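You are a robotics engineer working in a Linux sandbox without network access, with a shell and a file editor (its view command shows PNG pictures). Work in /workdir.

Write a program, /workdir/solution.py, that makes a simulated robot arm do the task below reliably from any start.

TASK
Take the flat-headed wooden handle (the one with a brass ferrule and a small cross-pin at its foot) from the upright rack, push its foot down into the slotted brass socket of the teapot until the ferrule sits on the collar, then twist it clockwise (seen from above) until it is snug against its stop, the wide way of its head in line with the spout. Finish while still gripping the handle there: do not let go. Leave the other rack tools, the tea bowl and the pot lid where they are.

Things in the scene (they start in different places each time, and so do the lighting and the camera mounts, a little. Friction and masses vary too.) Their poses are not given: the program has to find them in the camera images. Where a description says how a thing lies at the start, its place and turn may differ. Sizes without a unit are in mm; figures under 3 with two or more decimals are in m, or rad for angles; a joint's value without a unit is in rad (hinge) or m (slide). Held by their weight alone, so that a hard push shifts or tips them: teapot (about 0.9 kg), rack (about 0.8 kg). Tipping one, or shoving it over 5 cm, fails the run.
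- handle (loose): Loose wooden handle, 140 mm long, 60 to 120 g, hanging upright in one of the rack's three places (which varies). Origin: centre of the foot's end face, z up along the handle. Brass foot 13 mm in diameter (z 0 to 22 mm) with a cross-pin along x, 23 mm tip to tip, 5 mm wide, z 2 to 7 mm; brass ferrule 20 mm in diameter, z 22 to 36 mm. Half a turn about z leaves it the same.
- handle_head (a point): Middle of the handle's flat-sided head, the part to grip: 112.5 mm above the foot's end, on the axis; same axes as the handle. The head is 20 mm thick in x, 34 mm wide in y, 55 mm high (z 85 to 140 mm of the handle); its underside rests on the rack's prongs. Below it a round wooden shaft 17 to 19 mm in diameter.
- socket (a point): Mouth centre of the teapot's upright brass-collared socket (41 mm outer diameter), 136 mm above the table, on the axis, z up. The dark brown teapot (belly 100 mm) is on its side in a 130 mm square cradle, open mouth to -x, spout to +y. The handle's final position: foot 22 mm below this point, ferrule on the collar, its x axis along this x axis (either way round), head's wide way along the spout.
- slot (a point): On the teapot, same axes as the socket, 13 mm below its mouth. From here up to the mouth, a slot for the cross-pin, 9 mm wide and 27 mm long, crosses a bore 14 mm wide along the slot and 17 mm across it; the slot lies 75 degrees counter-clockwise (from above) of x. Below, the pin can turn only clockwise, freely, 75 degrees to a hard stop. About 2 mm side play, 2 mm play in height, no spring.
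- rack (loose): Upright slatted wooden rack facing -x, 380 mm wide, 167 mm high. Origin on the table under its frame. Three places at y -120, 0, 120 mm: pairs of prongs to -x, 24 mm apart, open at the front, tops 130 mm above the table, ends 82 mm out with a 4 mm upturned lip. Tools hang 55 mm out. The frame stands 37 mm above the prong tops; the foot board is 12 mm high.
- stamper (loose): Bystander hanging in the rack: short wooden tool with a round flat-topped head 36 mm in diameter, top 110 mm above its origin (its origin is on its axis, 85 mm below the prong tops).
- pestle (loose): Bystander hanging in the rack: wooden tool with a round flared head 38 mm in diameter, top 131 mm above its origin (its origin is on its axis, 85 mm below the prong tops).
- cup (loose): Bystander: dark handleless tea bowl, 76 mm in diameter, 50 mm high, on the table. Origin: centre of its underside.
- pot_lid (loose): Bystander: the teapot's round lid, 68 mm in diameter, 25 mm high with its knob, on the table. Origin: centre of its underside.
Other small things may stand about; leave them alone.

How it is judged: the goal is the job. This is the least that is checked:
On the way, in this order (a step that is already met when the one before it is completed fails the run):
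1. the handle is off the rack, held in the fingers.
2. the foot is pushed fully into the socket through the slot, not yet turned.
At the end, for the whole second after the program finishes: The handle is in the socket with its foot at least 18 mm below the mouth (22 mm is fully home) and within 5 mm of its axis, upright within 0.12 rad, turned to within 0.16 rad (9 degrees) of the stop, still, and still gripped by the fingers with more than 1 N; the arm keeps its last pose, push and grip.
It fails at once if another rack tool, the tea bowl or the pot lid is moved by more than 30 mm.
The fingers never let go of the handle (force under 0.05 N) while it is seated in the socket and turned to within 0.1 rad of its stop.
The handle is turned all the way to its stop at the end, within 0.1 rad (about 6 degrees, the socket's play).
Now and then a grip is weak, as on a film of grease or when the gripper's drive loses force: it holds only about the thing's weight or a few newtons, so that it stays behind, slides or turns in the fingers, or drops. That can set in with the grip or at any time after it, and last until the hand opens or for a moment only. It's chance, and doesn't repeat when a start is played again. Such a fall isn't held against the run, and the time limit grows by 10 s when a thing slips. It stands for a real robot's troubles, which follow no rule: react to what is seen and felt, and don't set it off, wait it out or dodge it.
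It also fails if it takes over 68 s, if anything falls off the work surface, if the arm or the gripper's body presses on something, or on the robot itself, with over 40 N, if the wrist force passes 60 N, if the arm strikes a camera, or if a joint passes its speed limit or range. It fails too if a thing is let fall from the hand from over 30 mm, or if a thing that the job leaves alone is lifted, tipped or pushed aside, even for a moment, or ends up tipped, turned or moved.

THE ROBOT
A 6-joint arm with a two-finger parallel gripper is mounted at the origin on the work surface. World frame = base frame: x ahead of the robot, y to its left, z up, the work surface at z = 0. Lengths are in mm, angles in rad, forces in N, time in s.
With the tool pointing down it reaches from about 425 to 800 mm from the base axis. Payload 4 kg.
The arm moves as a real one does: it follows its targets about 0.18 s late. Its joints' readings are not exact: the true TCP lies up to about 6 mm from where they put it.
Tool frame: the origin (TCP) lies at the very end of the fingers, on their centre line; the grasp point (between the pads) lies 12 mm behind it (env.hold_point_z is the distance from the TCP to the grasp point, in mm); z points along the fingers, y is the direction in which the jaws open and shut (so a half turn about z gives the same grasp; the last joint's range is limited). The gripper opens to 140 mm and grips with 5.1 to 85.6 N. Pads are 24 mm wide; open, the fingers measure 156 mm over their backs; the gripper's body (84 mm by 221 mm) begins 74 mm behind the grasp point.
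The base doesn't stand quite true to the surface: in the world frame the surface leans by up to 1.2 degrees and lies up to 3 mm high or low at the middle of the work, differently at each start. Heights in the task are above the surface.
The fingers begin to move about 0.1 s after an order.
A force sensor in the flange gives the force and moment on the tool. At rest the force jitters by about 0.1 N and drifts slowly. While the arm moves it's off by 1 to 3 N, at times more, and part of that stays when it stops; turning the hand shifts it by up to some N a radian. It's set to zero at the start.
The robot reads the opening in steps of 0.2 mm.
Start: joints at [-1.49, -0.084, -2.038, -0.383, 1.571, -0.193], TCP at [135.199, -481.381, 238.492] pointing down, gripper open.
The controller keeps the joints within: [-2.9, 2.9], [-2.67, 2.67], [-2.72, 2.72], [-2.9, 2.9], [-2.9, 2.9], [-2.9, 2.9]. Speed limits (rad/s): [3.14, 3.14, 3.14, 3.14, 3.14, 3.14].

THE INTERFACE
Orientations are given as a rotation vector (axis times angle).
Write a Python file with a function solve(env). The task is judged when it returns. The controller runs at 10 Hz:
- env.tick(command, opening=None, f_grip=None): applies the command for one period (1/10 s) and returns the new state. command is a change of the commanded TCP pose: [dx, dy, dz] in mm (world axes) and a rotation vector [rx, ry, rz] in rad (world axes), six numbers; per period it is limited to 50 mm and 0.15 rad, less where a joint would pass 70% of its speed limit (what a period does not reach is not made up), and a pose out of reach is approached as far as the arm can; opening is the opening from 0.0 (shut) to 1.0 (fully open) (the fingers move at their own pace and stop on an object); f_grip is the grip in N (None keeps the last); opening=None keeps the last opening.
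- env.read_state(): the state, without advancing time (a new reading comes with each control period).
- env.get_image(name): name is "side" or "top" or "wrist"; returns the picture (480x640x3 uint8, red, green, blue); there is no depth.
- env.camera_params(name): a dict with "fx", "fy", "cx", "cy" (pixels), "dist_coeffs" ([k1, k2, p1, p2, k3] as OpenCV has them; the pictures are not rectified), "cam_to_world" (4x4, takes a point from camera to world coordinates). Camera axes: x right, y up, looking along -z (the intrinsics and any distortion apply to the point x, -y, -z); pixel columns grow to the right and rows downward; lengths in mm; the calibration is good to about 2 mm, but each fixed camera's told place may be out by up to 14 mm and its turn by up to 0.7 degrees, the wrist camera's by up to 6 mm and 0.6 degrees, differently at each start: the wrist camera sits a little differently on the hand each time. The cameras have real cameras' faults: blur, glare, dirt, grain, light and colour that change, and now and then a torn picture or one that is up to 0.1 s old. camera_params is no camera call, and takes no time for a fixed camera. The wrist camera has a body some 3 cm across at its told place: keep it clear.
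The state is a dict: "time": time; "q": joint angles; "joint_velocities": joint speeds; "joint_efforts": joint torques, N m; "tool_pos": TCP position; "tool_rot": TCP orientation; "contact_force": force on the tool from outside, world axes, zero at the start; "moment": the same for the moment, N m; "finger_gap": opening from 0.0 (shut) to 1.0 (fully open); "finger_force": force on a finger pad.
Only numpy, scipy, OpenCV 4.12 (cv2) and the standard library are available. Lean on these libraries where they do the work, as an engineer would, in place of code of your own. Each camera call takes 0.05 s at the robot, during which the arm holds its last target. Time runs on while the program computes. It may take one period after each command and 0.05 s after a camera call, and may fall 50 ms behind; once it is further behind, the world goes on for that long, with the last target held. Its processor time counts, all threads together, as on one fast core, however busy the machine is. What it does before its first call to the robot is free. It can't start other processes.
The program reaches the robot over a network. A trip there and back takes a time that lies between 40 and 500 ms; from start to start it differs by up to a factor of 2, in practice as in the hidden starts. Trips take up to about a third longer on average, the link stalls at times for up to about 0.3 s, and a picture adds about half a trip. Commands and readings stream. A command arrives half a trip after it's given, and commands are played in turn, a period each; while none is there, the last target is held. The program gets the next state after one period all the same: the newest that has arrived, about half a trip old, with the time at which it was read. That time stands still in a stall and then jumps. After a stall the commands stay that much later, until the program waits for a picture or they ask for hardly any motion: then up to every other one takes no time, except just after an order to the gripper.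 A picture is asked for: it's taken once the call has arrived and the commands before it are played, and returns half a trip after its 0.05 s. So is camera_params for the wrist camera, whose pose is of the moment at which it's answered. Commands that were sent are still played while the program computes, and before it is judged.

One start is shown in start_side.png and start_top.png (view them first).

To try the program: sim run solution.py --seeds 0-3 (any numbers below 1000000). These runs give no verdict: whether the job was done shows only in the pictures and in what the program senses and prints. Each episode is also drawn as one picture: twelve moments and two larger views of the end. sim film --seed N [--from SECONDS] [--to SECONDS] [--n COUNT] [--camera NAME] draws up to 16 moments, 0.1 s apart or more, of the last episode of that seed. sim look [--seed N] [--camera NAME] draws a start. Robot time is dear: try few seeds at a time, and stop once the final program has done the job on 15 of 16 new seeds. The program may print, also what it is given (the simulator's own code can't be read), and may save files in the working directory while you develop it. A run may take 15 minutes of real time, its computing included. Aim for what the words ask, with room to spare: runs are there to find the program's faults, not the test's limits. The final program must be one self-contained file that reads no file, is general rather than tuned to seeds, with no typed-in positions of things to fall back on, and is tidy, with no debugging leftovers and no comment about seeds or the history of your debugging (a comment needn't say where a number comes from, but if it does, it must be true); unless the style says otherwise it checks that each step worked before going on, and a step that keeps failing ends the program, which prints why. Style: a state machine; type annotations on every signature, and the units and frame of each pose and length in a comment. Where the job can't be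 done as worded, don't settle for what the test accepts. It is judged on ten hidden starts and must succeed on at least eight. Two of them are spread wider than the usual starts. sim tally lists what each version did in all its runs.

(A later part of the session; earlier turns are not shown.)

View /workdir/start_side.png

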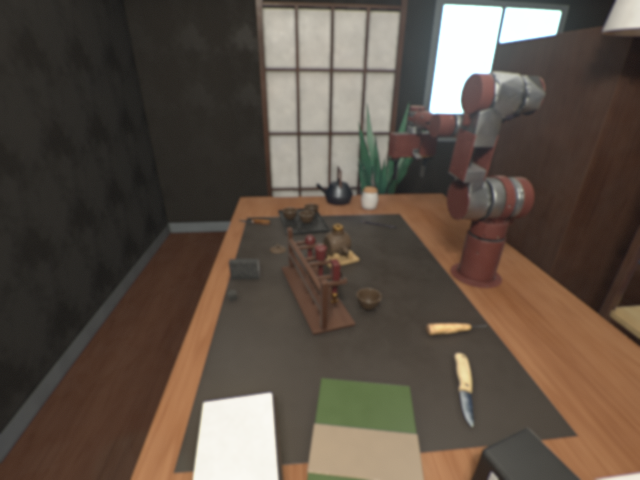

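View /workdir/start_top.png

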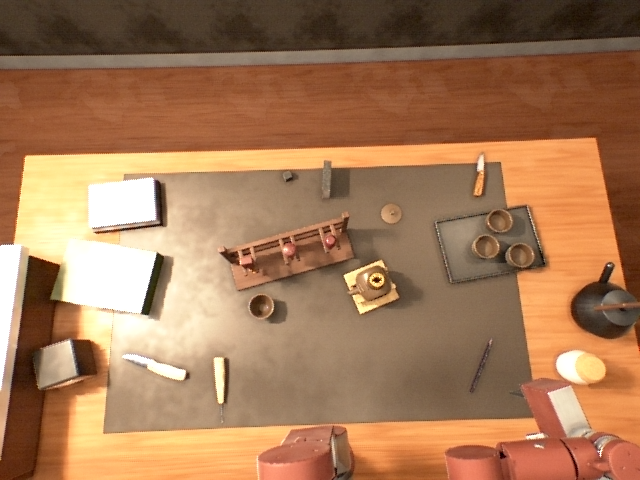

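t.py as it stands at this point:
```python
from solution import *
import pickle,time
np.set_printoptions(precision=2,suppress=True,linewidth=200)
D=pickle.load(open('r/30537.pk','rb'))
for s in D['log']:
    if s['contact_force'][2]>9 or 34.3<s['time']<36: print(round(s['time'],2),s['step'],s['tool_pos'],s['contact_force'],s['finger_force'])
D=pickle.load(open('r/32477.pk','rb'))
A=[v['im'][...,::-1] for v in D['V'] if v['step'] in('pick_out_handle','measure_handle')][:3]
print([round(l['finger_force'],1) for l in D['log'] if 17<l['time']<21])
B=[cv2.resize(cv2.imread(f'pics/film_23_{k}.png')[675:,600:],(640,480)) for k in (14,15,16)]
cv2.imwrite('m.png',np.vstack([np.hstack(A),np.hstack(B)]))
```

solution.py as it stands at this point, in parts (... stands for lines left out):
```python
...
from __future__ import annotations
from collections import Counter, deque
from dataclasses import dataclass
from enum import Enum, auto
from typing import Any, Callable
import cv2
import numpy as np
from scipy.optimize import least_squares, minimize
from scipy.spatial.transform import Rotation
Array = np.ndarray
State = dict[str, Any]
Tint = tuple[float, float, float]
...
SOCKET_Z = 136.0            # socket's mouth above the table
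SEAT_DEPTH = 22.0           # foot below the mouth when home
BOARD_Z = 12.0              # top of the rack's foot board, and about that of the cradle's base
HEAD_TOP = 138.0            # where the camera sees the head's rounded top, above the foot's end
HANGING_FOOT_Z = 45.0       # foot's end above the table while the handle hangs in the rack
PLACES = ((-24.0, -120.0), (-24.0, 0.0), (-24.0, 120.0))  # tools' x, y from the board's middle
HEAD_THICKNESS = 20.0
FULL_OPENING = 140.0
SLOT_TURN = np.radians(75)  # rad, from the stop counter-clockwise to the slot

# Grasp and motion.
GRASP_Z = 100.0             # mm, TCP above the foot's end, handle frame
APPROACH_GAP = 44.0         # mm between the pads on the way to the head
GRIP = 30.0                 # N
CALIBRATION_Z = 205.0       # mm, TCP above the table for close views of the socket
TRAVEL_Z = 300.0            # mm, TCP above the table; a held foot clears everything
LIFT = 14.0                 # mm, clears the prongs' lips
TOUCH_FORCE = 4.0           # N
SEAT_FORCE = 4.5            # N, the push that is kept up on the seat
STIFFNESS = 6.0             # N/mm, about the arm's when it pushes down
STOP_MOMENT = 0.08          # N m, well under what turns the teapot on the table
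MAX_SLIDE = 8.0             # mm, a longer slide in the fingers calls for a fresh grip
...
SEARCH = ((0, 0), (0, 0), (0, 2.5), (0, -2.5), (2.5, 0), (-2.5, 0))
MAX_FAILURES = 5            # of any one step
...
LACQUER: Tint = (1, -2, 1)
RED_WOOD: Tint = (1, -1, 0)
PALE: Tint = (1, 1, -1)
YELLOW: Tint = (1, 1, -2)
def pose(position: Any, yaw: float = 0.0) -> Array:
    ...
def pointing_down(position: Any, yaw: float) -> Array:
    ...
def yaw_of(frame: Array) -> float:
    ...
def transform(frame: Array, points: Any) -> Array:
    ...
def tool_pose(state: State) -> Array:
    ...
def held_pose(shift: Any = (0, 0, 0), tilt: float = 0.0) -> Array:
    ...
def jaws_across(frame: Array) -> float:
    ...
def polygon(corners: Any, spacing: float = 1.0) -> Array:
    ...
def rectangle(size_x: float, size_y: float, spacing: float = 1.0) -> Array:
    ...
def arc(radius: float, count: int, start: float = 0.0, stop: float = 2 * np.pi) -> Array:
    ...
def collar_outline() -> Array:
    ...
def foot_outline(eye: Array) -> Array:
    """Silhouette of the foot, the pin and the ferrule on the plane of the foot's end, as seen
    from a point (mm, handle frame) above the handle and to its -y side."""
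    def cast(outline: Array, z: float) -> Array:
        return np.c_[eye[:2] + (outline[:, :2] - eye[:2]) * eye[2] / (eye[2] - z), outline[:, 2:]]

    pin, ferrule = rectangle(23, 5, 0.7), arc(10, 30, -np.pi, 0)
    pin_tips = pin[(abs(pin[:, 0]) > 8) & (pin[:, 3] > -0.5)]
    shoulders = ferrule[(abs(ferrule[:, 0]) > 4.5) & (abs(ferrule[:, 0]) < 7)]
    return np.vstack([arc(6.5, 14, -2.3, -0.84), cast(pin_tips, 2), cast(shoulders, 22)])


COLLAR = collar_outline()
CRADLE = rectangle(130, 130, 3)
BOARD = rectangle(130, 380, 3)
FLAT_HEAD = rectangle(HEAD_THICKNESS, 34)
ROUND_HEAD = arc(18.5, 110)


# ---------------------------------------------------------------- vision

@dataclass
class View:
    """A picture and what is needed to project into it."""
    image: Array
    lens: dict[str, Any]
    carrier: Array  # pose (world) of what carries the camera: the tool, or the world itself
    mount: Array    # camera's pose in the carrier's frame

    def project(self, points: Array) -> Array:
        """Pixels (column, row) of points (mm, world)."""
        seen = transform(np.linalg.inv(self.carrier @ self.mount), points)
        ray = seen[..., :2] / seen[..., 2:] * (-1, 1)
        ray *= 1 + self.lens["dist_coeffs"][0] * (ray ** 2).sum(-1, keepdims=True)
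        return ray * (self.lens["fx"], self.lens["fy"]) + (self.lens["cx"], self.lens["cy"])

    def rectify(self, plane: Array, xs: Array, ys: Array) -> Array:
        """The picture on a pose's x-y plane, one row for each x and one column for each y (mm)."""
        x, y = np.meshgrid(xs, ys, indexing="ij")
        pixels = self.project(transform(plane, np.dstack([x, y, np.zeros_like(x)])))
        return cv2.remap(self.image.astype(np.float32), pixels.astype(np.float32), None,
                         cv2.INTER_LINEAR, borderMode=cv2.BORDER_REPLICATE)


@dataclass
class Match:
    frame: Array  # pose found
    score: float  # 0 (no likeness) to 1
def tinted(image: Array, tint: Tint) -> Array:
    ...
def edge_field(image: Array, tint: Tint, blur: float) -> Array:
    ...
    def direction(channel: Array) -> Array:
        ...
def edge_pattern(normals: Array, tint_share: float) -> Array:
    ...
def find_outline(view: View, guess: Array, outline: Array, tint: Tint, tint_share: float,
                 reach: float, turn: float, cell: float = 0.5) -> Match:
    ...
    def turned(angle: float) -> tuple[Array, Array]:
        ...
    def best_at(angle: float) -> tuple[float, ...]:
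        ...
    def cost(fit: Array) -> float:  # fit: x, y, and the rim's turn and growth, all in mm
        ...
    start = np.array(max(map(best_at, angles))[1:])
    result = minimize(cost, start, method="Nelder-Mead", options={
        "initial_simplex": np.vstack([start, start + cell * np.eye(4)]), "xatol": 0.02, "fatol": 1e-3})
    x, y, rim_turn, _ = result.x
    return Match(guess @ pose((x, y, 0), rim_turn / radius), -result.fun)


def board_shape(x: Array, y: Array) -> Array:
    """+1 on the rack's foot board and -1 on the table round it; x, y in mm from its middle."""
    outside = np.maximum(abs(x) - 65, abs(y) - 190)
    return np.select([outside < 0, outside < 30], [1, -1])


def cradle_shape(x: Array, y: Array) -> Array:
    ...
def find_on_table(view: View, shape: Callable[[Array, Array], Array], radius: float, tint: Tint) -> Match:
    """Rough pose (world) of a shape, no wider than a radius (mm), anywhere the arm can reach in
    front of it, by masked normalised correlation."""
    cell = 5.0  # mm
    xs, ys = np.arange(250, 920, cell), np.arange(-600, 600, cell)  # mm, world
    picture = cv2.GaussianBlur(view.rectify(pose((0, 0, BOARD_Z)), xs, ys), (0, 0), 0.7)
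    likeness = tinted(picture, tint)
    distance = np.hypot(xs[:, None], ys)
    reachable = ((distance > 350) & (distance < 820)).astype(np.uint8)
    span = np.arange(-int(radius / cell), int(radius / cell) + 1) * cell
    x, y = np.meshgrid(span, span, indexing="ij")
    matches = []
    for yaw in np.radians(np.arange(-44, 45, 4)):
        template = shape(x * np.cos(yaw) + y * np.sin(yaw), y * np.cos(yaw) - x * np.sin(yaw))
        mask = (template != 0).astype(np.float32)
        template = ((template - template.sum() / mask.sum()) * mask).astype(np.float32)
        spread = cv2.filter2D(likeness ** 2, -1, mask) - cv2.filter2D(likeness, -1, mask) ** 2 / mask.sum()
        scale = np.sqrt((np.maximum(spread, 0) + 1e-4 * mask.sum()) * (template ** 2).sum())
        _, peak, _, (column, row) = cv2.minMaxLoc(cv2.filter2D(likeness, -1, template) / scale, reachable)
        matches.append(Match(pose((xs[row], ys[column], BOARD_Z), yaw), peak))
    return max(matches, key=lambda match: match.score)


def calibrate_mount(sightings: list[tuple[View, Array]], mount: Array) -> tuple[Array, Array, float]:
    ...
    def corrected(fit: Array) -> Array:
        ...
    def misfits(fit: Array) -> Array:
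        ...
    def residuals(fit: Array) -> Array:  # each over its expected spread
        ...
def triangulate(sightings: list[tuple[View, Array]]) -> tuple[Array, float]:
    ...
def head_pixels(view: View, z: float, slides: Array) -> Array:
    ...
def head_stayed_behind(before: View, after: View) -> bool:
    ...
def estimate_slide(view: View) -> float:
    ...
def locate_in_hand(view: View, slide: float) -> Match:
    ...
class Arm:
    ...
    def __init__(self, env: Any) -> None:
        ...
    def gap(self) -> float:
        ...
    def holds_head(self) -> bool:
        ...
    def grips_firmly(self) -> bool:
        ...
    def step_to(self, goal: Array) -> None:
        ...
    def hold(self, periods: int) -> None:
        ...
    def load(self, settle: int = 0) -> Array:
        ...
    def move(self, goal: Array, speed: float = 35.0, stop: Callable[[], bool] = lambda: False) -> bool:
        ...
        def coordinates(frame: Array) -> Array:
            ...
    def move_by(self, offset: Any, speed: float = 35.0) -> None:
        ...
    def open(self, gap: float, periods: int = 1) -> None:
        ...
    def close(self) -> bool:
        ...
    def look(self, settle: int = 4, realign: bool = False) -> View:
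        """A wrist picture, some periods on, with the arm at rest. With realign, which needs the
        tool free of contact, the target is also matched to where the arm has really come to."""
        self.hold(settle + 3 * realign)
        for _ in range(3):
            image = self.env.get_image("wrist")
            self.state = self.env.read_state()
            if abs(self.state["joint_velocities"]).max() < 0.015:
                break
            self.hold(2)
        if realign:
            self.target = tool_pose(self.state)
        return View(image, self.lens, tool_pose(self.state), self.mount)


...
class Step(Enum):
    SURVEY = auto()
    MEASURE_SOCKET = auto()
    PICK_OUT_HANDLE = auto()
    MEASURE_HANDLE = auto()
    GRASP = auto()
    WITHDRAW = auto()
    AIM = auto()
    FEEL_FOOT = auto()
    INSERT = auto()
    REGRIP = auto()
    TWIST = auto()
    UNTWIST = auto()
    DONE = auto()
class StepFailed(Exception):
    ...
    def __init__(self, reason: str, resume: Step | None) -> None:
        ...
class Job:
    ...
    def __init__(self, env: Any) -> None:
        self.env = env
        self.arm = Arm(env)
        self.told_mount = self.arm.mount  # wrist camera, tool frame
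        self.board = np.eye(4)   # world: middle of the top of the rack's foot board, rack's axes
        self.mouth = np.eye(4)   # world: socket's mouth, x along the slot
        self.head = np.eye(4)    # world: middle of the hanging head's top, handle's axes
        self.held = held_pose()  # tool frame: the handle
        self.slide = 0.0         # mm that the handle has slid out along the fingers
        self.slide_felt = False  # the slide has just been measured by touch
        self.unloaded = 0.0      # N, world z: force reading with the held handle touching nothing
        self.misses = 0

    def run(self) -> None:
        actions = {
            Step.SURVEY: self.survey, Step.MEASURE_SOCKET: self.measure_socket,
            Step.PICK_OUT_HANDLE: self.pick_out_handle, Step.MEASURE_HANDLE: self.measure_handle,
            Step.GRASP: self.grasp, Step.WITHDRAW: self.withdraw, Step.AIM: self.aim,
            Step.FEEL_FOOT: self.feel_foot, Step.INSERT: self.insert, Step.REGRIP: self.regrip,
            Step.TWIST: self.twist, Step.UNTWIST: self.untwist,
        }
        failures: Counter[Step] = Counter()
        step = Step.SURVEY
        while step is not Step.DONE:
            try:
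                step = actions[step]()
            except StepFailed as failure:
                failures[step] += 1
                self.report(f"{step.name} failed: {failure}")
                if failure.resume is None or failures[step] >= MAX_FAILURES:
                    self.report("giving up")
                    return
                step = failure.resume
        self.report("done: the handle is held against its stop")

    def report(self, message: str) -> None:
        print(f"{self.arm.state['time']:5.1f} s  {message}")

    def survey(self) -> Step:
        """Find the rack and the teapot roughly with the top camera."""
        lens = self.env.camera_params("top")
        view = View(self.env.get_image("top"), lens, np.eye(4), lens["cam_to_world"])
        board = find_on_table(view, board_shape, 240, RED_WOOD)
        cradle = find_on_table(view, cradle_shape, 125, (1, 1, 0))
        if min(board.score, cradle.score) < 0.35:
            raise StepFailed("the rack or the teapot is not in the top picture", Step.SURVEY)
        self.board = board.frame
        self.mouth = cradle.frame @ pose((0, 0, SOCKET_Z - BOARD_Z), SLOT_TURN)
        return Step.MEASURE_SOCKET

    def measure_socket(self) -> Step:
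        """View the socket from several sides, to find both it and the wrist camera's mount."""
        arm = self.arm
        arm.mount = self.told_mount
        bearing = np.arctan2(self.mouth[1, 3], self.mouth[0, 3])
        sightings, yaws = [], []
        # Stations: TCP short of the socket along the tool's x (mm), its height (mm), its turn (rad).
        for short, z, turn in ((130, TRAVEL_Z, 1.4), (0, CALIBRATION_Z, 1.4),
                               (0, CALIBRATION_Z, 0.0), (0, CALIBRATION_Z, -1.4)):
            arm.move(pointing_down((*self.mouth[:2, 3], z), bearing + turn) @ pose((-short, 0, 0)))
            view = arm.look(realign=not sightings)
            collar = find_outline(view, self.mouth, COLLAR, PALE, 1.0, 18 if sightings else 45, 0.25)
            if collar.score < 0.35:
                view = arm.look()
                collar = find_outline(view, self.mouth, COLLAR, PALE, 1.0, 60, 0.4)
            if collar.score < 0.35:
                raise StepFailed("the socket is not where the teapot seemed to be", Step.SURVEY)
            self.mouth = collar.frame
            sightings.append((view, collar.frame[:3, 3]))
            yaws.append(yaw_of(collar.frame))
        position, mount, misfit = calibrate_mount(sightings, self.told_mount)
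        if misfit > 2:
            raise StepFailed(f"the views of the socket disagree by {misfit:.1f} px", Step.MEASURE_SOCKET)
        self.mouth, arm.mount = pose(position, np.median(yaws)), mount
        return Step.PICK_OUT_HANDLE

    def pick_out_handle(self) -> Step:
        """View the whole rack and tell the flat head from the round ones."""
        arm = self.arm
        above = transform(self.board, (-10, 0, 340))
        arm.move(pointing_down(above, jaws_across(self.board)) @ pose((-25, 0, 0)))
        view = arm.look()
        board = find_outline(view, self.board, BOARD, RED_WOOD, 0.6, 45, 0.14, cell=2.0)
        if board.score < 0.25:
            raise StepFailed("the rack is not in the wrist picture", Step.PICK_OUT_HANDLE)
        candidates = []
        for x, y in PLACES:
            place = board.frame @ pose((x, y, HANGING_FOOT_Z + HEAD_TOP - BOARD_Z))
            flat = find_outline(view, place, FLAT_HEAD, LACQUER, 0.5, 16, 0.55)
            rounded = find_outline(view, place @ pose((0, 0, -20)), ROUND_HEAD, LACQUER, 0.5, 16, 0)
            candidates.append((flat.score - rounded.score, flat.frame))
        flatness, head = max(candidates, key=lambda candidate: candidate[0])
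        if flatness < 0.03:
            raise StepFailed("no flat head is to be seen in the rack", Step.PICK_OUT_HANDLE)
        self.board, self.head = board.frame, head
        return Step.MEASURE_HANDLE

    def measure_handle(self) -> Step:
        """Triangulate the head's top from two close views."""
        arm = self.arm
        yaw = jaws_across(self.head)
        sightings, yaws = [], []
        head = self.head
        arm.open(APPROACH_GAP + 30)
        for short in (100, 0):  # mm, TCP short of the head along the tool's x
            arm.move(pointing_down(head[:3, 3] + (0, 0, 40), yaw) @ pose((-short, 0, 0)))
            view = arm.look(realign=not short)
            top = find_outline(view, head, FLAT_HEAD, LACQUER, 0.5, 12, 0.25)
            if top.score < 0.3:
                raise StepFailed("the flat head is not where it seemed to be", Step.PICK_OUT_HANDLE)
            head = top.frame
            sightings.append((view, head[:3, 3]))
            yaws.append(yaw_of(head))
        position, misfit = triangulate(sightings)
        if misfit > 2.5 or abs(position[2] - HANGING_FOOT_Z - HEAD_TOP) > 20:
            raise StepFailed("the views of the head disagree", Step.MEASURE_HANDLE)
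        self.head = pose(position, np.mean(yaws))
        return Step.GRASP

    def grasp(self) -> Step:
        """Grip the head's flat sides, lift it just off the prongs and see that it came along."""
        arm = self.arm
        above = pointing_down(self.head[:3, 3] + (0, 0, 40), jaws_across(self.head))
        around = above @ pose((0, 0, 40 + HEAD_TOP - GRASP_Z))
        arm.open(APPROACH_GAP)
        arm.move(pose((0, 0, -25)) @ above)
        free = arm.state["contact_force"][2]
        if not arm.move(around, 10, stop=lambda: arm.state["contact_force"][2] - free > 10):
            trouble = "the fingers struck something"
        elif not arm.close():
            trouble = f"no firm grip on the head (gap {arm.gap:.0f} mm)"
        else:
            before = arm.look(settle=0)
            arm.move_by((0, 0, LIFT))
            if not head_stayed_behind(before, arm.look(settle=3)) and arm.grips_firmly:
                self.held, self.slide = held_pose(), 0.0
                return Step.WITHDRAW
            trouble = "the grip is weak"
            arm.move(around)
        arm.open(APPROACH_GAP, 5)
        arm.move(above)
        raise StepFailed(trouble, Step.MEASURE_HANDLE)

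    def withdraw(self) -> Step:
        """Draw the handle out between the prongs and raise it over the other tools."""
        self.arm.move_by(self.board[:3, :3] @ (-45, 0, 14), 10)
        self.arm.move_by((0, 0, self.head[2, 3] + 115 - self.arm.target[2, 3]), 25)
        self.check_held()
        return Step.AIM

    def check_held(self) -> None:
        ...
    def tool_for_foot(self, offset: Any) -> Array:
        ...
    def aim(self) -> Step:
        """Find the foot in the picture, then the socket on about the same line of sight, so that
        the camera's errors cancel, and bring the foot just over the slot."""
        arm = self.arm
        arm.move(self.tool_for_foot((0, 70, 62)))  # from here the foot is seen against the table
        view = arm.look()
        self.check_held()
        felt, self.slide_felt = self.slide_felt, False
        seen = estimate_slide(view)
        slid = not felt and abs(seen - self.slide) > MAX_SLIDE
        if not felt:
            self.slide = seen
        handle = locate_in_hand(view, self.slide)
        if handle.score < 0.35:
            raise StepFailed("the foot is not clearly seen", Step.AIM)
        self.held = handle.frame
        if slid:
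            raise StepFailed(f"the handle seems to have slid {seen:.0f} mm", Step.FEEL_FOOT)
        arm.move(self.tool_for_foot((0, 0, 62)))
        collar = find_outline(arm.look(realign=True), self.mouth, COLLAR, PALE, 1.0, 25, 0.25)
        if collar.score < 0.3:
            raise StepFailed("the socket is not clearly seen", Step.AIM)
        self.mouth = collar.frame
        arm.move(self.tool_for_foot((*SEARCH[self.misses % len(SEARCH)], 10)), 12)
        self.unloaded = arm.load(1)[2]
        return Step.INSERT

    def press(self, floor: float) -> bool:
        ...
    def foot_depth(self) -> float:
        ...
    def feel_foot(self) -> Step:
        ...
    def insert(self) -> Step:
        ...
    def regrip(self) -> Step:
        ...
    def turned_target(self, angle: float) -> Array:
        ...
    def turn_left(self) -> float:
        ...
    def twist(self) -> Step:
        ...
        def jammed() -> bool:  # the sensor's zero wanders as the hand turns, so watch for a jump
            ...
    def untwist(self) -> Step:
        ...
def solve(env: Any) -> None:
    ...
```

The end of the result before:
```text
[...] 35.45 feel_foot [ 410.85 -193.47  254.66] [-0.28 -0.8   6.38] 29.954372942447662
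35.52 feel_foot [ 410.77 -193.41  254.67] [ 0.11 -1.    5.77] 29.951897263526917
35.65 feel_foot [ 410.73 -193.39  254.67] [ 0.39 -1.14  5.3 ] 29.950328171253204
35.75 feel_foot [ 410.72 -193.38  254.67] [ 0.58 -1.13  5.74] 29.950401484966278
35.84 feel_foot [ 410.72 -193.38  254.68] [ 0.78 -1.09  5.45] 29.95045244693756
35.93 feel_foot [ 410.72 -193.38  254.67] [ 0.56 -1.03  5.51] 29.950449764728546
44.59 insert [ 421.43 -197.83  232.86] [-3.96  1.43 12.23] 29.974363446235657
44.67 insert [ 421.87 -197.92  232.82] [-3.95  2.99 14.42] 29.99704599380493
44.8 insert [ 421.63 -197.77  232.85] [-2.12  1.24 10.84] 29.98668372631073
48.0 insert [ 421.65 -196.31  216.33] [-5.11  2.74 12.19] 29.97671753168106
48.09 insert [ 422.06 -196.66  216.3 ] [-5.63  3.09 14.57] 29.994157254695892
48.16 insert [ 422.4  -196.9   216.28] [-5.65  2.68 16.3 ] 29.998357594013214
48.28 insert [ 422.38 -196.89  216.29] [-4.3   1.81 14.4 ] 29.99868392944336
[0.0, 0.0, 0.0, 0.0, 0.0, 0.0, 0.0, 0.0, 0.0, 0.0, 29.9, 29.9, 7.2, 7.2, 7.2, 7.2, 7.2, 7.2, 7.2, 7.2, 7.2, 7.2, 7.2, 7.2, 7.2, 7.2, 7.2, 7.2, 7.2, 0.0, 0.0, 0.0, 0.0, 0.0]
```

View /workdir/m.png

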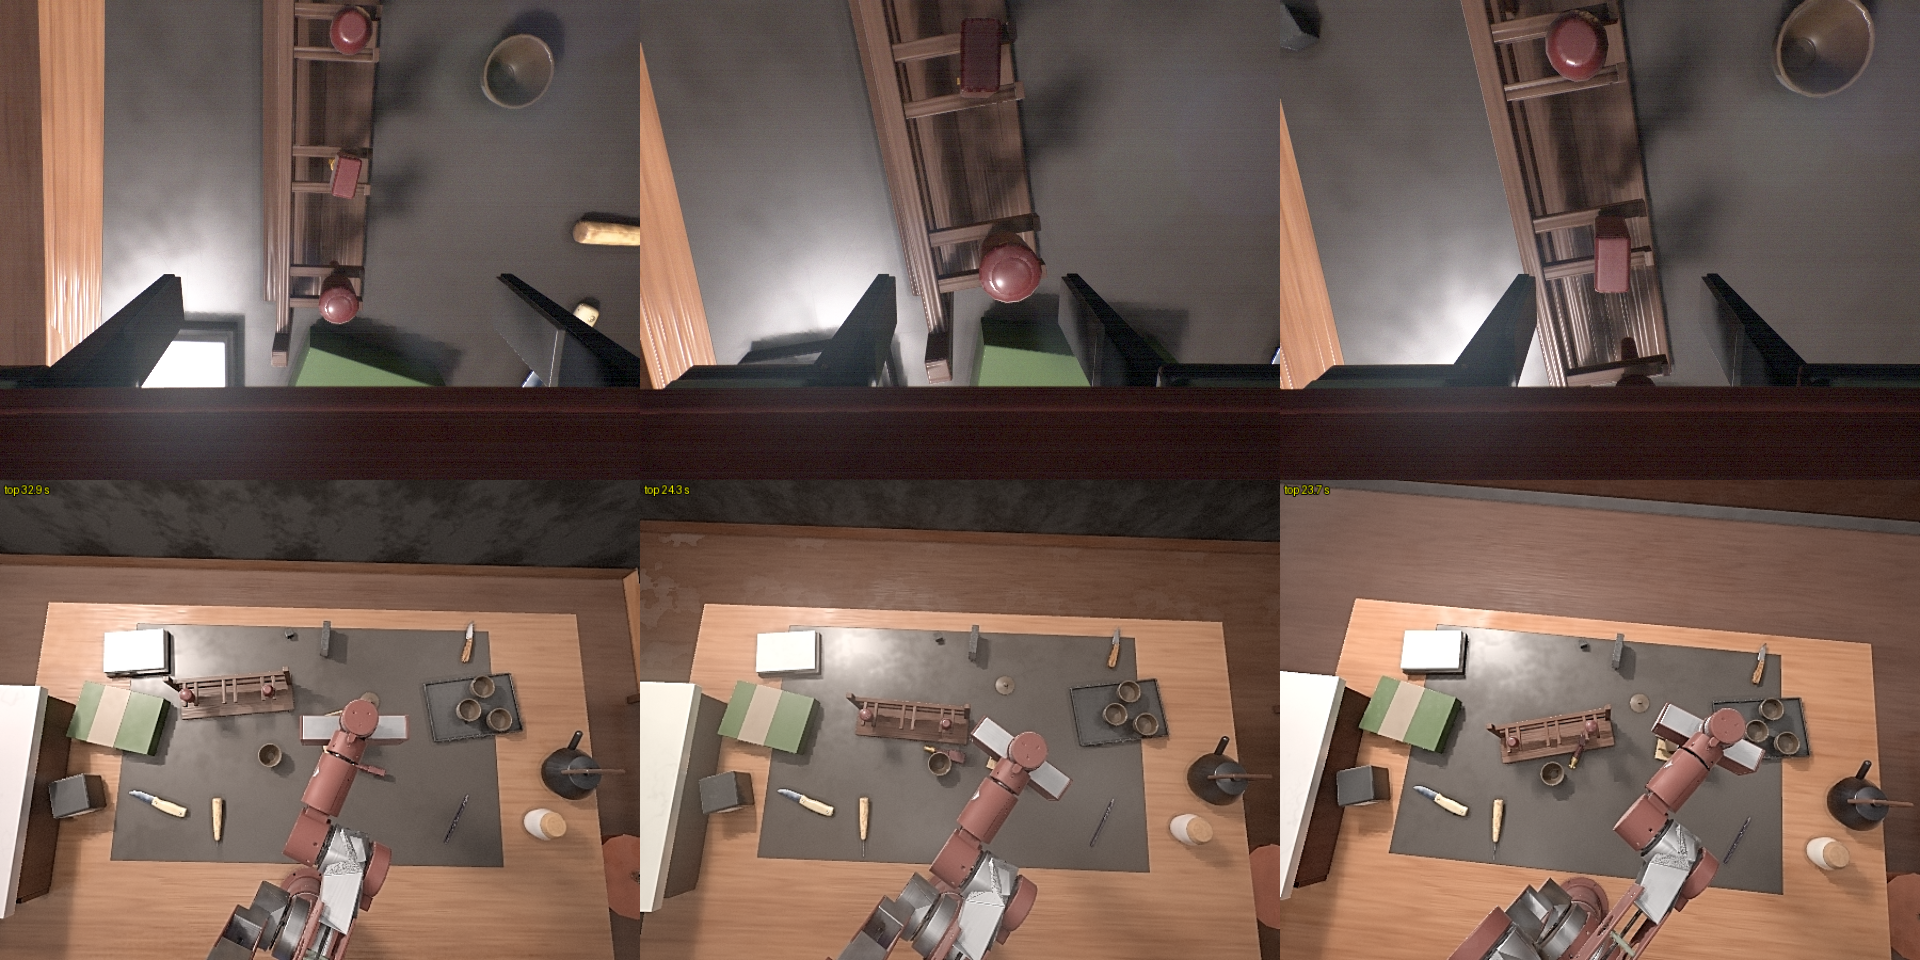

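```bash
cd /workdir; python3 - <<'E'
s=open('solution.py').read()
def rep(a,b):
    global s
    assert s.count(a)==1,a
    s=s.replace(a,b)
def between(a,b,new):
    global s
    i=s.index(a);j=s.index(b,i);s=s[:i]+new+s[j:]
rep("(distance > 350)","(distance > 320)")
rep("np.arange(-44, 45, 4)","np.arange(-52, 53, 4)")
rep("def board_shape(",'''def find_flat_head(view: View, guess: Array, reach: float, turn: float) -> Match:
    """Find the top of the handle's head within reach (mm) and turn (rad) of a guessed pose
    (world). The score is by how much a flat head fits there better than a round one."""
    flat = find_outline(view, guess, FLAT_HEAD, LACQUER, 0.5, reach, turn)
    rounded = find_outline(view, guess @ pose((0, 0, -20)), ROUND_HEAD, LACQUER, 0.5, reach, 0)
    return Match(flat.frame, flat.score - rounded.score)


def board_shape(''')
rep("    score: float  # 0 (no likeness) to 1","    score: float  # 0 or less: no likeness, 1: perfect")
rep('''        if realign:
            self.target = tool_pose(self.state)
        return View(image, self.lens, tool_pose(self.state), self.mount)''','''        reached = tool_pose(self.state)
        if realign or np.linalg.norm(reached[:3, 3] - self.target[:3, 3]) > 6:
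            self.target = reached
        return View(image, self.lens, reached, self.mount)''')
rep('''With realign, which needs the
        tool free of contact, the target is also matched to where the arm has really come to."""''','''The target is matched to where
        the arm has really come to if it is far off, or with realign (not to be used in contact)."""''')
rep("        self.misses = 0\n","        self.misses = 0          # tries that landed beside the slot\n        self.failures: Counter[Step] = Counter()\n")
rep("        self.board = np.eye(4) ","        self.start = self.arm.target      # world: the tool, out of the top camera's way\n        self.board = np.eye(4) ")
rep("        failures: Counter[Step] = Counter()\n        step","        step")
rep("                failures[step] += 1","                self.failures[step] += 1")
rep("or failures[step] >=","or self.failures[step] >=")
rep('''    def survey(self) -> Step:
        """Find the rack and the teapot roughly with the top camera."""
''','''    def sidestep(self, step: Step) -> float:
        """How far (mm) to move a step's viewpoint, so that a retry has other glare and background."""
        return (0, 35, -35)[self.failures[step] % 3]

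    def survey(self) -> Step:
        """Find the rack and the teapot roughly with the top camera."""
        if self.failures:
            self.arm.move(self.start)
''')
between("            collar = find_outline(view, self.mouth, COLLAR, PALE, 1.0, 18","        position, mount, misfit",'''            collar = find_outline(view, self.mouth, COLLAR, PALE, 1.0, 18 if sightings else 50, 0.25)
            if len(sightings) == 1:  # the square cradle leaves a quarter turn open
                other = self.mouth @ pose((0, 0, 0), np.copysign(np.pi / 2, SLOT_TURN - yaw_of(self.mouth)))
                turned = find_outline(view, other, COLLAR, PALE, 1.0, 18, 0.25)
                collar = turned if turned.score > collar.score + 0.05 else collar
            if collar.score < 0.35:
                raise StepFailed("the socket is not where the teapot seemed to be", Step.SURVEY)
            self.mouth = collar.frame
            sightings.append((view, collar.frame[:3, 3]))
            yaws.append(yaw_of(collar.frame))
''')
between("        above = transform(self.board, (-10","        view = arm.look()",'''        above = transform(self.board, (-10 - self.sidestep(Step.PICK_OUT_HANDLE), 0, OVERVIEW_Z - BOARD_Z))
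        arm.move(pointing_down(above, jaws_across(self.board)) @ pose((-5, 0, 0)))
''')
rep("TRAVEL_Z = 300.0            # mm, TCP above the table; a held foot clears everything","OVERVIEW_Z = 400.0          # mm, TCP above the table for a view of the whole rack")
rep("(130, TRAVEL_Z, 1.4)","(130, CALIBRATION_Z + 95, 1.4)")
between("        candidates = []","        return Step.MEASURE_HANDLE",'''        height = HANGING_FOOT_Z + HEAD_TOP - BOARD_Z  # mm above the board
        head = max((find_flat_head(view, board.frame @ pose((x, y, height)), 22, 0.55) for x, y in PLACES),
                   key=lambda match: match.score)
        if head.score < 0.03:
            raise StepFailed("no flat head is to be seen in the rack", Step.PICK_OUT_HANDLE)
        self.board, self.head = board.frame, head.frame
''')
rep('''        head = self.head
''','''        head = pose(self.head[:3, 3], yaw + np.pi / 2)
''')
rep('''            top = find_outline(view, head, FLAT_HEAD, LACQUER, 0.5, 12, 0.25)
            if top.score < 0.3:''','''            top = find_flat_head(view, head, 12, 0.25)
            if top.score < 0:''')
rep("(0, 0, 40), jaws_across(self.head))","(0, 0, 40), yaw_of(self.head) - np.pi / 2)")
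rep('''            arm.move(around)
''','''            self.unloaded = arm.load()[2]
            self.press(around[2, 3])
''')
rep("self.arm.target[2, 3]), 25)","self.arm.target[2, 3]), 18)")
rep('''        arm.move(self.tool_for_foot((0, 70, 62)))  # from here the foot is seen against the table
''','''        # From beside the teapot the foot is seen against the table.
        arm.move(self.tool_for_foot((self.sidestep(Step.AIM), 70, 62)))
''')
open('solution.py','w').write(s)
E
cat > t.py <<'E'
from solution import *
import pickle,glob
np.set_printoptions(precision=2,suppress=True,linewidth=200)
P=pickle.load(open('d/p1_33000.pk','rb'))['top'][0]
for f in sorted(glob.glob('tops/*.png')):
    v=View(cv2.imread(f)[...,::-1],P,np.eye(4),P['cam_to_world'])
    print(*[np.r_[m.score,m.frame[:2,3],np.degrees(yaw_of(m.frame))] for m in (find_on_table(v,board_shape,240,RED_WOOD),find_on_table(v,cradle_shape,125,(1,1,0)))])
for f in sorted(glob.glob('r/*.pk')):
    D=pickle.load(open(f,'rb'));mk=lambda v:View(v['im'],D['cp']['wrist'],tool_pose(v['s']),v['mount'])
    S=lambda n:[mk(v) for v in D['V'] if v['step']==n]
    o=[find_flat_head(S('pick_out_handle')[0],D['board']@pose((x,y,171)),22,.55).score for x,y in PLACES]
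    c=[find_flat_head(v,D['head'],12,.25).score for v in S('measure_handle')[-2:]]
    q=[find_outline(S('measure_socket')[1],D['mouth']@pose((0,0,0),a),COLLAR,PALE,1,18,.25).score for a in (0,1.57)]
    print(f,np.array(o),np.array(c),np.array(q),(np.linalg.inv(D['board'])@D['head'])[:2,3],max(abs(l['q'][5]) for l in D['log']).round(2))
E
python3 t.py
```

```text
[  0.82 475.   180.     4.  ] [   0.65  570.   -115.     20.  ]
[  0.7 630.  240.    4. ] [   0.54  435.   -320.     16.  ]
[  0.76 655.   125.     8.  ] [   0.69  460.   -255.    -20.  ]
[  0.56 560.   110.     0.  ] [   0.62  335.   -250.    -24.  ]
[  0.76 515.    80.     4.  ] [   0.64  440.   -210.    -12.  ]
[  0.83 605.   195.   -32.  ] [   0.75  525.   -175.    -12.  ]
[  0.77 685.   255.     4.  ] [  0.67 550.   -90.    12.  ]
[  0.88 590.   125.    -8.  ] [   0.67  465.   -195.    -24.  ]
[  0.84 540.   115.     8.  ] [   0.57  505.   -285.    -16.  ]
[  0.83 605.    95.     4.  ] [   0.76  470.   -195.     -8.  ]
[  0.77 620.   100.    16.  ] [   0.66  425.   -230.    -24.  ]
[  0.79 505.    90.     0.  ] [   0.75  560.   -220.    -16.  ]
[  0.82 585.   220.     4.  ] [   0.77  565.   -125.    -20.  ]
[  0.78 590.   165.     8.  ] [   0.7  555.  -200.    -4. ]
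[  0.82 500.   150.     8.  ] [   0.7  530.  -155.   -12. ]
[  0.77 565.   250.    20.  ] [   0.73  530.   -145.      4.  ]
[  0.76 560.   205.     8.  ] [   0.75  615.   -175.    -20.  ]
[  0.86 545.    70.    -4.  ] [   0.75  460.   -225.     -4.  ]
[  0.78 660.   165.     4.  ] [   0.68  475.   -310.     -4.  ]
[  0.77 635.    95.     4.  ] [   0.77  455.   -135.    -28.  ]
[  0.83 610.   150.    12.  ] [   0.65  590.   -160.     -8.  ]
[  0.74 525.   135.     8.  ] [   0.75  480.   -180.     -8.  ]
[  0.77 650.    90.     8.  ] [   0.75  400.   -215.    -20.  ]
[  0.85 610.   175.   -24.  ] [   0.66  415.   -220.      8.  ]
r/28539.pk [-0.23  0.23 -0.34] [0.39 0.28] [0.82 0.61] [-24.08 -11.33] 1.9
r/29913.pk [ 0.28 -0.26 -0.2 ] [0.3  0.27] [0.8  0.63] [ -25.41 -118.99] 1.95
r/30537.pk [-0.29  0.31 -0.31] [0.36 0.28] [0.82 0.64] [-22.75 -10.46] 1.91
r/31363.pk [-0.29  0.31 -0.24] [0.37 0.32] [0.78 0.61] [-26.98  -3.77] 1.88
r/31521.pk [-0.3   0.31 -0.12] [0.35 0.32] [0.73 0.57] [-27.36  -1.58] 1.79
r/31673.pk [-0.26  0.28 -0.22] [0.34 0.34] [0.81 0.63] [-26.15 -10.05] 1.84
r/31958.pk [-0.34 -0.39  0.21] [0.35 0.34] [0.76 0.58] [-23.64 118.68] 1.89
r/32477.pk [-0.28  0.29 -0.32] [0.44 0.3 ] [0.84 0.65] [-29.57 -24.57] 2.04
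r/33868.pk [ 0.35 -0.24 -0.23] [0.27 0.38] [0.82 0.63] [ -21.79 -124.53] 1.89
r/34681.pk [-0.31  0.3  -0.2 ] [0.38 0.3 ] [0.81 0.64] [-23.6   -1.99] 2.27
r/35518.pk [-0.3  -0.35  0.3 ] [0.56 0.39] [0.78 0.6 ] [-22.91 123.7 ] 2.41
r/35772.pk [-0.34 -0.29  0.35] [0.43 0.3 ] [0.79 0.62] [-24.59 115.64] 1.85
r/36091.pk [-0.18  0.26 -0.25] [0.33 0.34] [0.63 0.54] [-24.55  -1.66] 1.85
```

```bash
cd /workdir; cat > fD.py <<'E'
_n=[0]
_mb=Arm.move_by
def mb(s,o,speed=35.):
    if tuple(o)==(0,0,LIFT) and _n[0]==0:
        _n[0]=1;s.open(23,3);_mb(s,o,speed);s.hold(3);s.close()
    else:_mb(s,o,speed)
Arm.move_by=mb
def jaws_across(f):
    y=yaw_of(f)-np.pi/2
    return y+np.pi if y<0 else y
SEARCH=((0,8),)+SEARCH[1:]
E
cat solution.py harness.py fD.py > dev.py; sim run dev.py --seeds 17; sed -n '/^class Job/,$p' solution.py
```

```text
seed 17: ran (57.58 s, 0.67 s of it while the program computed)
  peaks (forces smoothed over 0.04 s; joint_speed as a share of its limit): {'wrist_N': 19.45, 'joint_speed': 0.56}
  printed:
    [0.1] survey 0.83[570. 135.]4 0.78[ 445. -165.]-8 
    [9.9] measure_socket 0.89 0.82 0.63 0.74 0.80 S[ 463.34 -173.98  136.12] mis0.25 
    [14.3] pick_out_handle 0.65 0.46 0.19 0.34 0.68 0.35 0.68 
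    [18.0] measure_handle 0.60 0.20 0.54 0.26 H[570.46   4.81 183.6 ] mis0.63 
    [25.0] grasp behind=True 
     25.0 s  GRASP failed: the grip is weak
    [30.6] measure_handle 0.64 0.28 0.57 0.23 H[571.01   5.01 184.32] mis0.13 
    [33.7] grasp behind=False 
    [35.6] withdraw 
    [40.0] aim slide-2.5 0.73[0.73 3.  ] foot[-3.07 -0.73 97.45] 0.68[0.86 0.29] 
    [42.9] insert foot@[ 0.08  8.26 22.26] yaw-0.0 Fz-0.0 Mz-0.02 ff29.9 sl-2.5
     42.9 s  INSERT failed: the foot has missed the slot (depth -1 mm)
    [46.5] aim slide-2.5 0.71[0.76 3.11] foot[-3.19 -0.76 97.45] 0.65[ 0.05 -0.29] 
    [51.5] insert foot@[ -0.18  -1.35 -20.99] yaw-0.0 Fz5.0 Mz-0.03 ff30.0 sl-2.5
    [56.2] twist 0.73[0.48 2.55] foot@[ -4.18  -0.67 -20.98] yaw-77.5 Fz5.9 Mz0.17 ff30.0 sl-2.5
     56.2 s  done: the handle is held against its stop
    key 33424
seed 17 drawn, picture: /workdir/pics/film_24_17.png
1 run
class Job:
    """The state machine: each step does its work, checks it and returns the next step."""

    def __init__(self, env: Any) -> None:
        self.env = env
        self.arm = Arm(env)
        self.told_mount = self.arm.mount  # wrist camera, tool frame
        self.start = self.arm.target      # world: the tool, out of the top camera's way
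        self.board = np.eye(4)   # world: middle of the top of the rack's foot board, rack's axes
        self.mouth = np.eye(4)   # world: socket's mouth, x along the slot
        self.head = np.eye(4)    # world: middle of the hanging head's top, handle's axes
        self.held = held_pose()  # tool frame: the handle
        self.slide = 0.0         # mm that the handle has slid out along the fingers
        self.slide_felt = False  # the slide has just been measured by touch
        self.unloaded = 0.0      # N, world z: force reading with the held handle touching nothing
        self.misses = 0          # tries that landed beside the slot
        self.failures: Counter[Step] = Counter()

    def run(self) -> None:
        actions = {
            Step.SURVEY: self.survey, Step.MEASURE_SOCKET: self.measure_socket,
            Step.PICK_OUT_HANDLE: self.pick_out_handle, Step.MEASURE_HANDLE: self.measure_handle,
            Step.GRASP: self.grasp, Step.WITHDRAW: self.withdraw, Step.AIM: self.aim,
            Step.FEEL_FOOT: self.feel_foot, Step.INSERT: self.insert, Step.REGRIP: self.regrip,
            Step.TWIST: self.twist, Step.UNTWIST: self.untwist,
        }
        step = Step.SURVEY
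        while step is not Step.DONE:
            try:
                step = actions[step]()
            except StepFailed as failure:
                self.failures[step] += 1
                self.report(f"{step.name} failed: {failure}")
                if failure.resume is None or self.failures[step] >= MAX_FAILURES:
                    self.report("giving up")
                    return
                step = failure.resume
        self.report("done: the handle is held against its stop")

    def report(self, message: str) -> None:
        print(f"{self.arm.state['time']:5.1f} s  {message}")

    def sidestep(self, step: Step) -> float:
        """How far (mm) to move a step's viewpoint, so that a retry has other glare and background."""
        return (0, 35, -35)[self.failures[step] % 3]

    def survey(self) -> Step:
        """Find the rack and the teapot roughly with the top camera."""
        if self.failures:
            self.arm.move(self.start)
        lens = self.env.camera_params("top")
        view = View(self.env.get_image("top"), lens, np.eye(4), lens["cam_to_world"])
        board = find_on_table(view, board_shape, 240, RED_WOOD)
        cradle = find_on_table(view, cradle_shape, 125, (1, 1, 0))
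        if min(board.score, cradle.score) < 0.35:
            raise StepFailed("the rack or the teapot is not in the top picture", Step.SURVEY)
        self.board = board.frame
        self.mouth = cradle.frame @ pose((0, 0, SOCKET_Z - BOARD_Z), SLOT_TURN)
        return Step.MEASURE_SOCKET

    def measure_socket(self) -> Step:
        """View the socket from several sides, to find both it and the wrist camera's mount."""
        arm = self.arm
        arm.mount = self.told_mount
        bearing = np.arctan2(self.mouth[1, 3], self.mouth[0, 3])
        sightings, yaws = [], []
        # Stations: TCP short of the socket along the tool's x (mm), its height (mm), its turn (rad).
        for short, z, turn in ((130, CALIBRATION_Z + 95, 1.4), (0, CALIBRATION_Z, 1.4),
                               (0, CALIBRATION_Z, 0.0), (0, CALIBRATION_Z, -1.4)):
            arm.move(pointing_down((*self.mouth[:2, 3], z), bearing + turn) @ pose((-short, 0, 0)))
            view = arm.look(realign=not sightings)
            collar = find_outline(view, self.mouth, COLLAR, PALE, 1.0, 18 if sightings else 50, 0.25)
            if len(sightings) == 1:  # the square cradle leaves a quarter turn open
                other = self.mouth @ pose((0, 0, 0), np.copysign(np.pi / 2, SLOT_TURN - yaw_of(self.mouth)))
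                turned = find_outline(view, other, COLLAR, PALE, 1.0, 18, 0.25)
                collar = turned if turned.score > collar.score + 0.05 else collar
            if collar.score < 0.35:
                raise StepFailed("the socket is not where the teapot seemed to be", Step.SURVEY)
            self.mouth = collar.frame
            sightings.append((view, collar.frame[:3, 3]))
            yaws.append(yaw_of(collar.frame))
        position, mount, misfit = calibrate_mount(sightings, self.told_mount)
        if misfit > 2:
            raise StepFailed(f"the views of the socket disagree by {misfit:.1f} px", Step.MEASURE_SOCKET)
        self.mouth, arm.mount = pose(position, np.median(yaws)), mount
        return Step.PICK_OUT_HANDLE

    def pick_out_handle(self) -> Step:
        """View the whole rack and tell the flat head from the round ones."""
        arm = self.arm
        above = transform(self.board, (-10 - self.sidestep(Step.PICK_OUT_HANDLE), 0, OVERVIEW_Z - BOARD_Z))
        arm.move(pointing_down(above, jaws_across(self.board)) @ pose((-5, 0, 0)))
        view = arm.look()
        board = find_outline(view, self.board, BOARD, RED_WOOD, 0.6, 45, 0.14, cell=2.0)
        if board.score < 0.25:
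            raise StepFailed("the rack is not in the wrist picture", Step.PICK_OUT_HANDLE)
        height = HANGING_FOOT_Z + HEAD_TOP - BOARD_Z  # mm above the board
        head = max((find_flat_head(view, board.frame @ pose((x, y, height)), 22, 0.55) for x, y in PLACES),
                   key=lambda match: match.score)
        if head.score < 0.03:
            raise StepFailed("no flat head is to be seen in the rack", Step.PICK_OUT_HANDLE)
        self.board, self.head = board.frame, head.frame
        return Step.MEASURE_HANDLE

    def measure_handle(self) -> Step:
        """Triangulate the head's top from two close views."""
        arm = self.arm
        yaw = jaws_across(self.head)
        sightings, yaws = [], []
        head = pose(self.head[:3, 3], yaw + np.pi / 2)
        arm.open(APPROACH_GAP + 30)
        for short in (100, 0):  # mm, TCP short of the head along the tool's x
            arm.move(pointing_down(head[:3, 3] + (0, 0, 40), yaw) @ pose((-short, 0, 0)))
            view = arm.look(realign=not short)
            top = find_flat_head(view, head, 12, 0.25)
            if top.score < 0:
                raise StepFailed("the flat head is not where it seemed to be", Step.PICK_OUT_HANDLE)
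            head = top.frame
            sightings.append((view, head[:3, 3]))
            yaws.append(yaw_of(head))
        position, misfit = triangulate(sightings)
        if misfit > 2.5 or abs(position[2] - HANGING_FOOT_Z - HEAD_TOP) > 20:
            raise StepFailed("the views of the head disagree", Step.MEASURE_HANDLE)
        self.head = pose(position, np.mean(yaws))
        return Step.GRASP

    def grasp(self) -> Step:
        """Grip the head's flat sides, lift it just off the prongs and see that it came along."""
        arm = self.arm
        above = pointing_down(self.head[:3, 3] + (0, 0, 40), yaw_of(self.head) - np.pi / 2)
        around = above @ pose((0, 0, 40 + HEAD_TOP - GRASP_Z))
        arm.open(APPROACH_GAP)
        arm.move(pose((0, 0, -25)) @ above)
        free = arm.state["contact_force"][2]
        if not arm.move(around, 10, stop=lambda: arm.state["contact_force"][2] - free > 10):
            trouble = "the fingers struck something"
        elif not arm.close():
            trouble = f"no firm grip on the head (gap {arm.gap:.0f} mm)"
        else:
            before = arm.look(settle=0)
            arm.move_by((0, 0, LIFT))
            if not head_stayed_behind(before, arm.look(settle=3)) and arm.grips_firmly:
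                self.held, self.slide = held_pose(), 0.0
                return Step.WITHDRAW
            trouble = "the grip is weak"
            self.unloaded = arm.load()[2]
            self.press(around[2, 3])
        arm.open(APPROACH_GAP, 5)
        arm.move(above)
        raise StepFailed(trouble, Step.MEASURE_HANDLE)

    def withdraw(self) -> Step:
        """Draw the handle out between the prongs and raise it over the other tools."""
        self.arm.move_by(self.board[:3, :3] @ (-45, 0, 14), 10)
        self.arm.move_by((0, 0, self.head[2, 3] + 115 - self.arm.target[2, 3]), 18)
        self.check_held()
        return Step.AIM

    def check_held(self) -> None:
        if not self.arm.holds_head:
            raise StepFailed("the handle has dropped out of the fingers", None)

    def tool_for_foot(self, offset: Any) -> Array:
        """Tool pose (world) that holds the handle upright, pin along the slot, with its foot at
        an offset (mm) in the mouth's frame."""
        return self.mouth @ pose(offset) @ np.linalg.inv(self.held)

    def aim(self) -> Step:
        """Find the foot in the picture, then the socket on about the same line of sight, so that
        the camera's errors cancel, and bring the foot just over the slot."""
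        arm = self.arm
        # From beside the teapot the foot is seen against the table.
        arm.move(self.tool_for_foot((self.sidestep(Step.AIM), 70, 62)))
        view = arm.look()
        self.check_held()
        felt, self.slide_felt = self.slide_felt, False
        seen = estimate_slide(view)
        slid = not felt and abs(seen - self.slide) > MAX_SLIDE
        if not felt:
            self.slide = seen
        handle = locate_in_hand(view, self.slide)
        if handle.score < 0.35:
            raise StepFailed("the foot is not clearly seen", Step.AIM)
        self.held = handle.frame
        if slid:
            raise StepFailed(f"the handle seems to have slid {seen:.0f} mm", Step.FEEL_FOOT)
        arm.move(self.tool_for_foot((0, 0, 62)))
        collar = find_outline(arm.look(realign=True), self.mouth, COLLAR, PALE, 1.0, 25, 0.25)
        if collar.score < 0.3:
            raise StepFailed("the socket is not clearly seen", Step.AIM)
        self.mouth = collar.frame
        arm.move(self.tool_for_foot((*SEARCH[self.misses % len(SEARCH)], 10)), 12)
        self.unloaded = arm.load(1)[2]
        return Step.INSERT

    def press(self, floor: float) -> bool:
        """Lower the tool until the handle bears on something, but not below a TCP height (mm,
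        world). True if it does; a light push is then kept up."""
        arm = self.arm
        waiting = 6  # periods for the arm and its readings to catch up with the last command
        while waiting:
            at_floor = arm.target[2, 3] <= floor
            waiting -= at_floor
            arm.step_to(arm.target if at_floor else pose((0, 0, -0.9)) @ arm.target)
            if arm.state["contact_force"][2] - self.unloaded < TOUCH_FORCE:
                continue
            # The arm is springy: the push follows from how far the target lies under the contact.
            rise = arm.state["tool_pos"][2] - SEAT_FORCE / STIFFNESS - arm.target[2, 3]
            arm.step_to(pose((0, 0, rise)) @ arm.target)
            push = arm.load(4)[2] - self.unloaded
            if push > SEAT_FORCE / 3:
                arm.step_to(pose((0, 0, (push - SEAT_FORCE) / STIFFNESS)) @ arm.target)
                return True
        return False

    def foot_depth(self) -> float:
        """How far (mm) the foot is under the socket's mouth, if the handle has not slid."""
        return self.mouth[2, 3] - (tool_pose(self.arm.state) @ self.held)[2, 3]

    def feel_foot(self) -> Step:
        """Measure a slide by setting the foot on the collar's face. A grip that is still weak
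        lets the collar push the handle back to where it belongs."""
        arm = self.arm
        arm.move(self.tool_for_foot((0, 11, 45)))
        arm.move(self.tool_for_foot((0, 11, 10 + max(-self.slide, 0))), 12)
        self.unloaded = arm.load(1)[2]
        self.press(self.mouth[2, 3] + GRASP_Z + min(self.slide, 0) - 3)
        self.check_held()
        self.slide -= self.foot_depth()
        self.slide_felt = True
        self.held = held_pose((0, 0, self.slide))
        arm.move_by((0, 0, 40), 12)
        return Step.AIM

    def insert(self) -> Step:
        """Push the foot down until it meets something, and see that this is its seat."""
        arm = self.arm
        touched = self.press(self.tool_for_foot((0, 0, -SEAT_DEPTH - 6))[2, 3])
        depth = self.foot_depth()
        if not arm.holds_head:
            raise StepFailed("the handle has slipped out of the fingers", Step.REGRIP)
        if depth < 8:
            self.misses += 1
            arm.move_by((0, 0, 45), 12)
            raise StepFailed(f"the foot has missed the slot (depth {depth:.0f} mm)", Step.AIM)
        if not touched or not arm.grips_firmly or abs(self.slide) > MAX_SLIDE:
            raise StepFailed("the grip is weak or the handle has slid in it", Step.REGRIP)
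        if depth < SEAT_DEPTH - 5:
            raise StepFailed(f"the foot stops at a depth of {depth:.0f} mm", Step.REGRIP)
        return Step.TWIST

    def regrip(self) -> Step:
        """Take a fresh grip on the handle while it stands, unturned, in the socket."""
        arm = self.arm
        arm.open(APPROACH_GAP, 5)
        self.held, self.slide = held_pose(), 0.0
        arm.move(self.tool_for_foot((0, 0, -SEAT_DEPTH)))
        self.unloaded = arm.load(2)[2]
        if not arm.close():
            raise StepFailed("no firm grip on a handle in the socket", Step.REGRIP)
        return Step.INSERT

    def turned_target(self, angle: float) -> Array:
        """The tool's target (world) turned counter-clockwise (rad) about the socket's axis."""
        return self.mouth @ pose((0, 0, 0), angle) @ np.linalg.inv(self.mouth) @ self.arm.target

    def turn_left(self) -> float:
        """Clockwise turn (rad) from the tool's target to where the stop is expected."""
        return yaw_of(self.arm.target @ self.held) - (yaw_of(self.mouth) - SLOT_TURN)

    def twist(self) -> Step:
        """Turn clockwise, briskly and then creeping, until the stop is felt."""
        arm = self.arm
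        recent: deque[float] = deque(maxlen=4)

        def jammed() -> bool:  # the sensor's zero wanders as the hand turns, so watch for a jump
            recent.append(arm.state["moment"][2])
            return recent[-1] - recent[0] > 1.5 * STOP_MOMENT

        if not arm.move(self.turned_target(0.1 - self.turn_left()), stop=jammed):
            arm.step_to(self.turned_target(0.15))
        free = arm.load(2)[5]
        while arm.state["moment"][2] - free < STOP_MOMENT and self.turn_left() > -0.2:
            arm.step_to(self.turned_target(-0.008))
        view = arm.look()
        guess = self.mouth @ pose((0, 0, BOARD_Z - SOCKET_Z), -SLOT_TURN)
        cradle = find_outline(view, guess, CRADLE, PALE, 1.0, 20, 0.5, cell=1.0)
        if cradle.score > 0.3:
            self.mouth = cradle.frame @ pose((0, 0, SOCKET_Z - BOARD_Z), SLOT_TURN)
        if not arm.grips_firmly:
            raise StepFailed("the grip has gone weak", Step.UNTWIST)
        if self.turn_left() > 0.15:
            raise StepFailed("the handle jams short of its stop", Step.UNTWIST)
        if self.turn_left() > 0.06 or arm.load()[5] - free < STOP_MOMENT / 2:
            raise StepFailed("the stop is not felt where it should be", Step.UNTWIST)
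        return Step.DONE

    def untwist(self) -> Step:
        """Turn back to the slot, where the handle may be let go."""
        self.arm.move(self.turned_target(SLOT_TURN - self.turn_left()))
        self.arm.hold(4)
        return Step.REGRIP


def solve(env: Any) -> None:
    Job(env).run()
```

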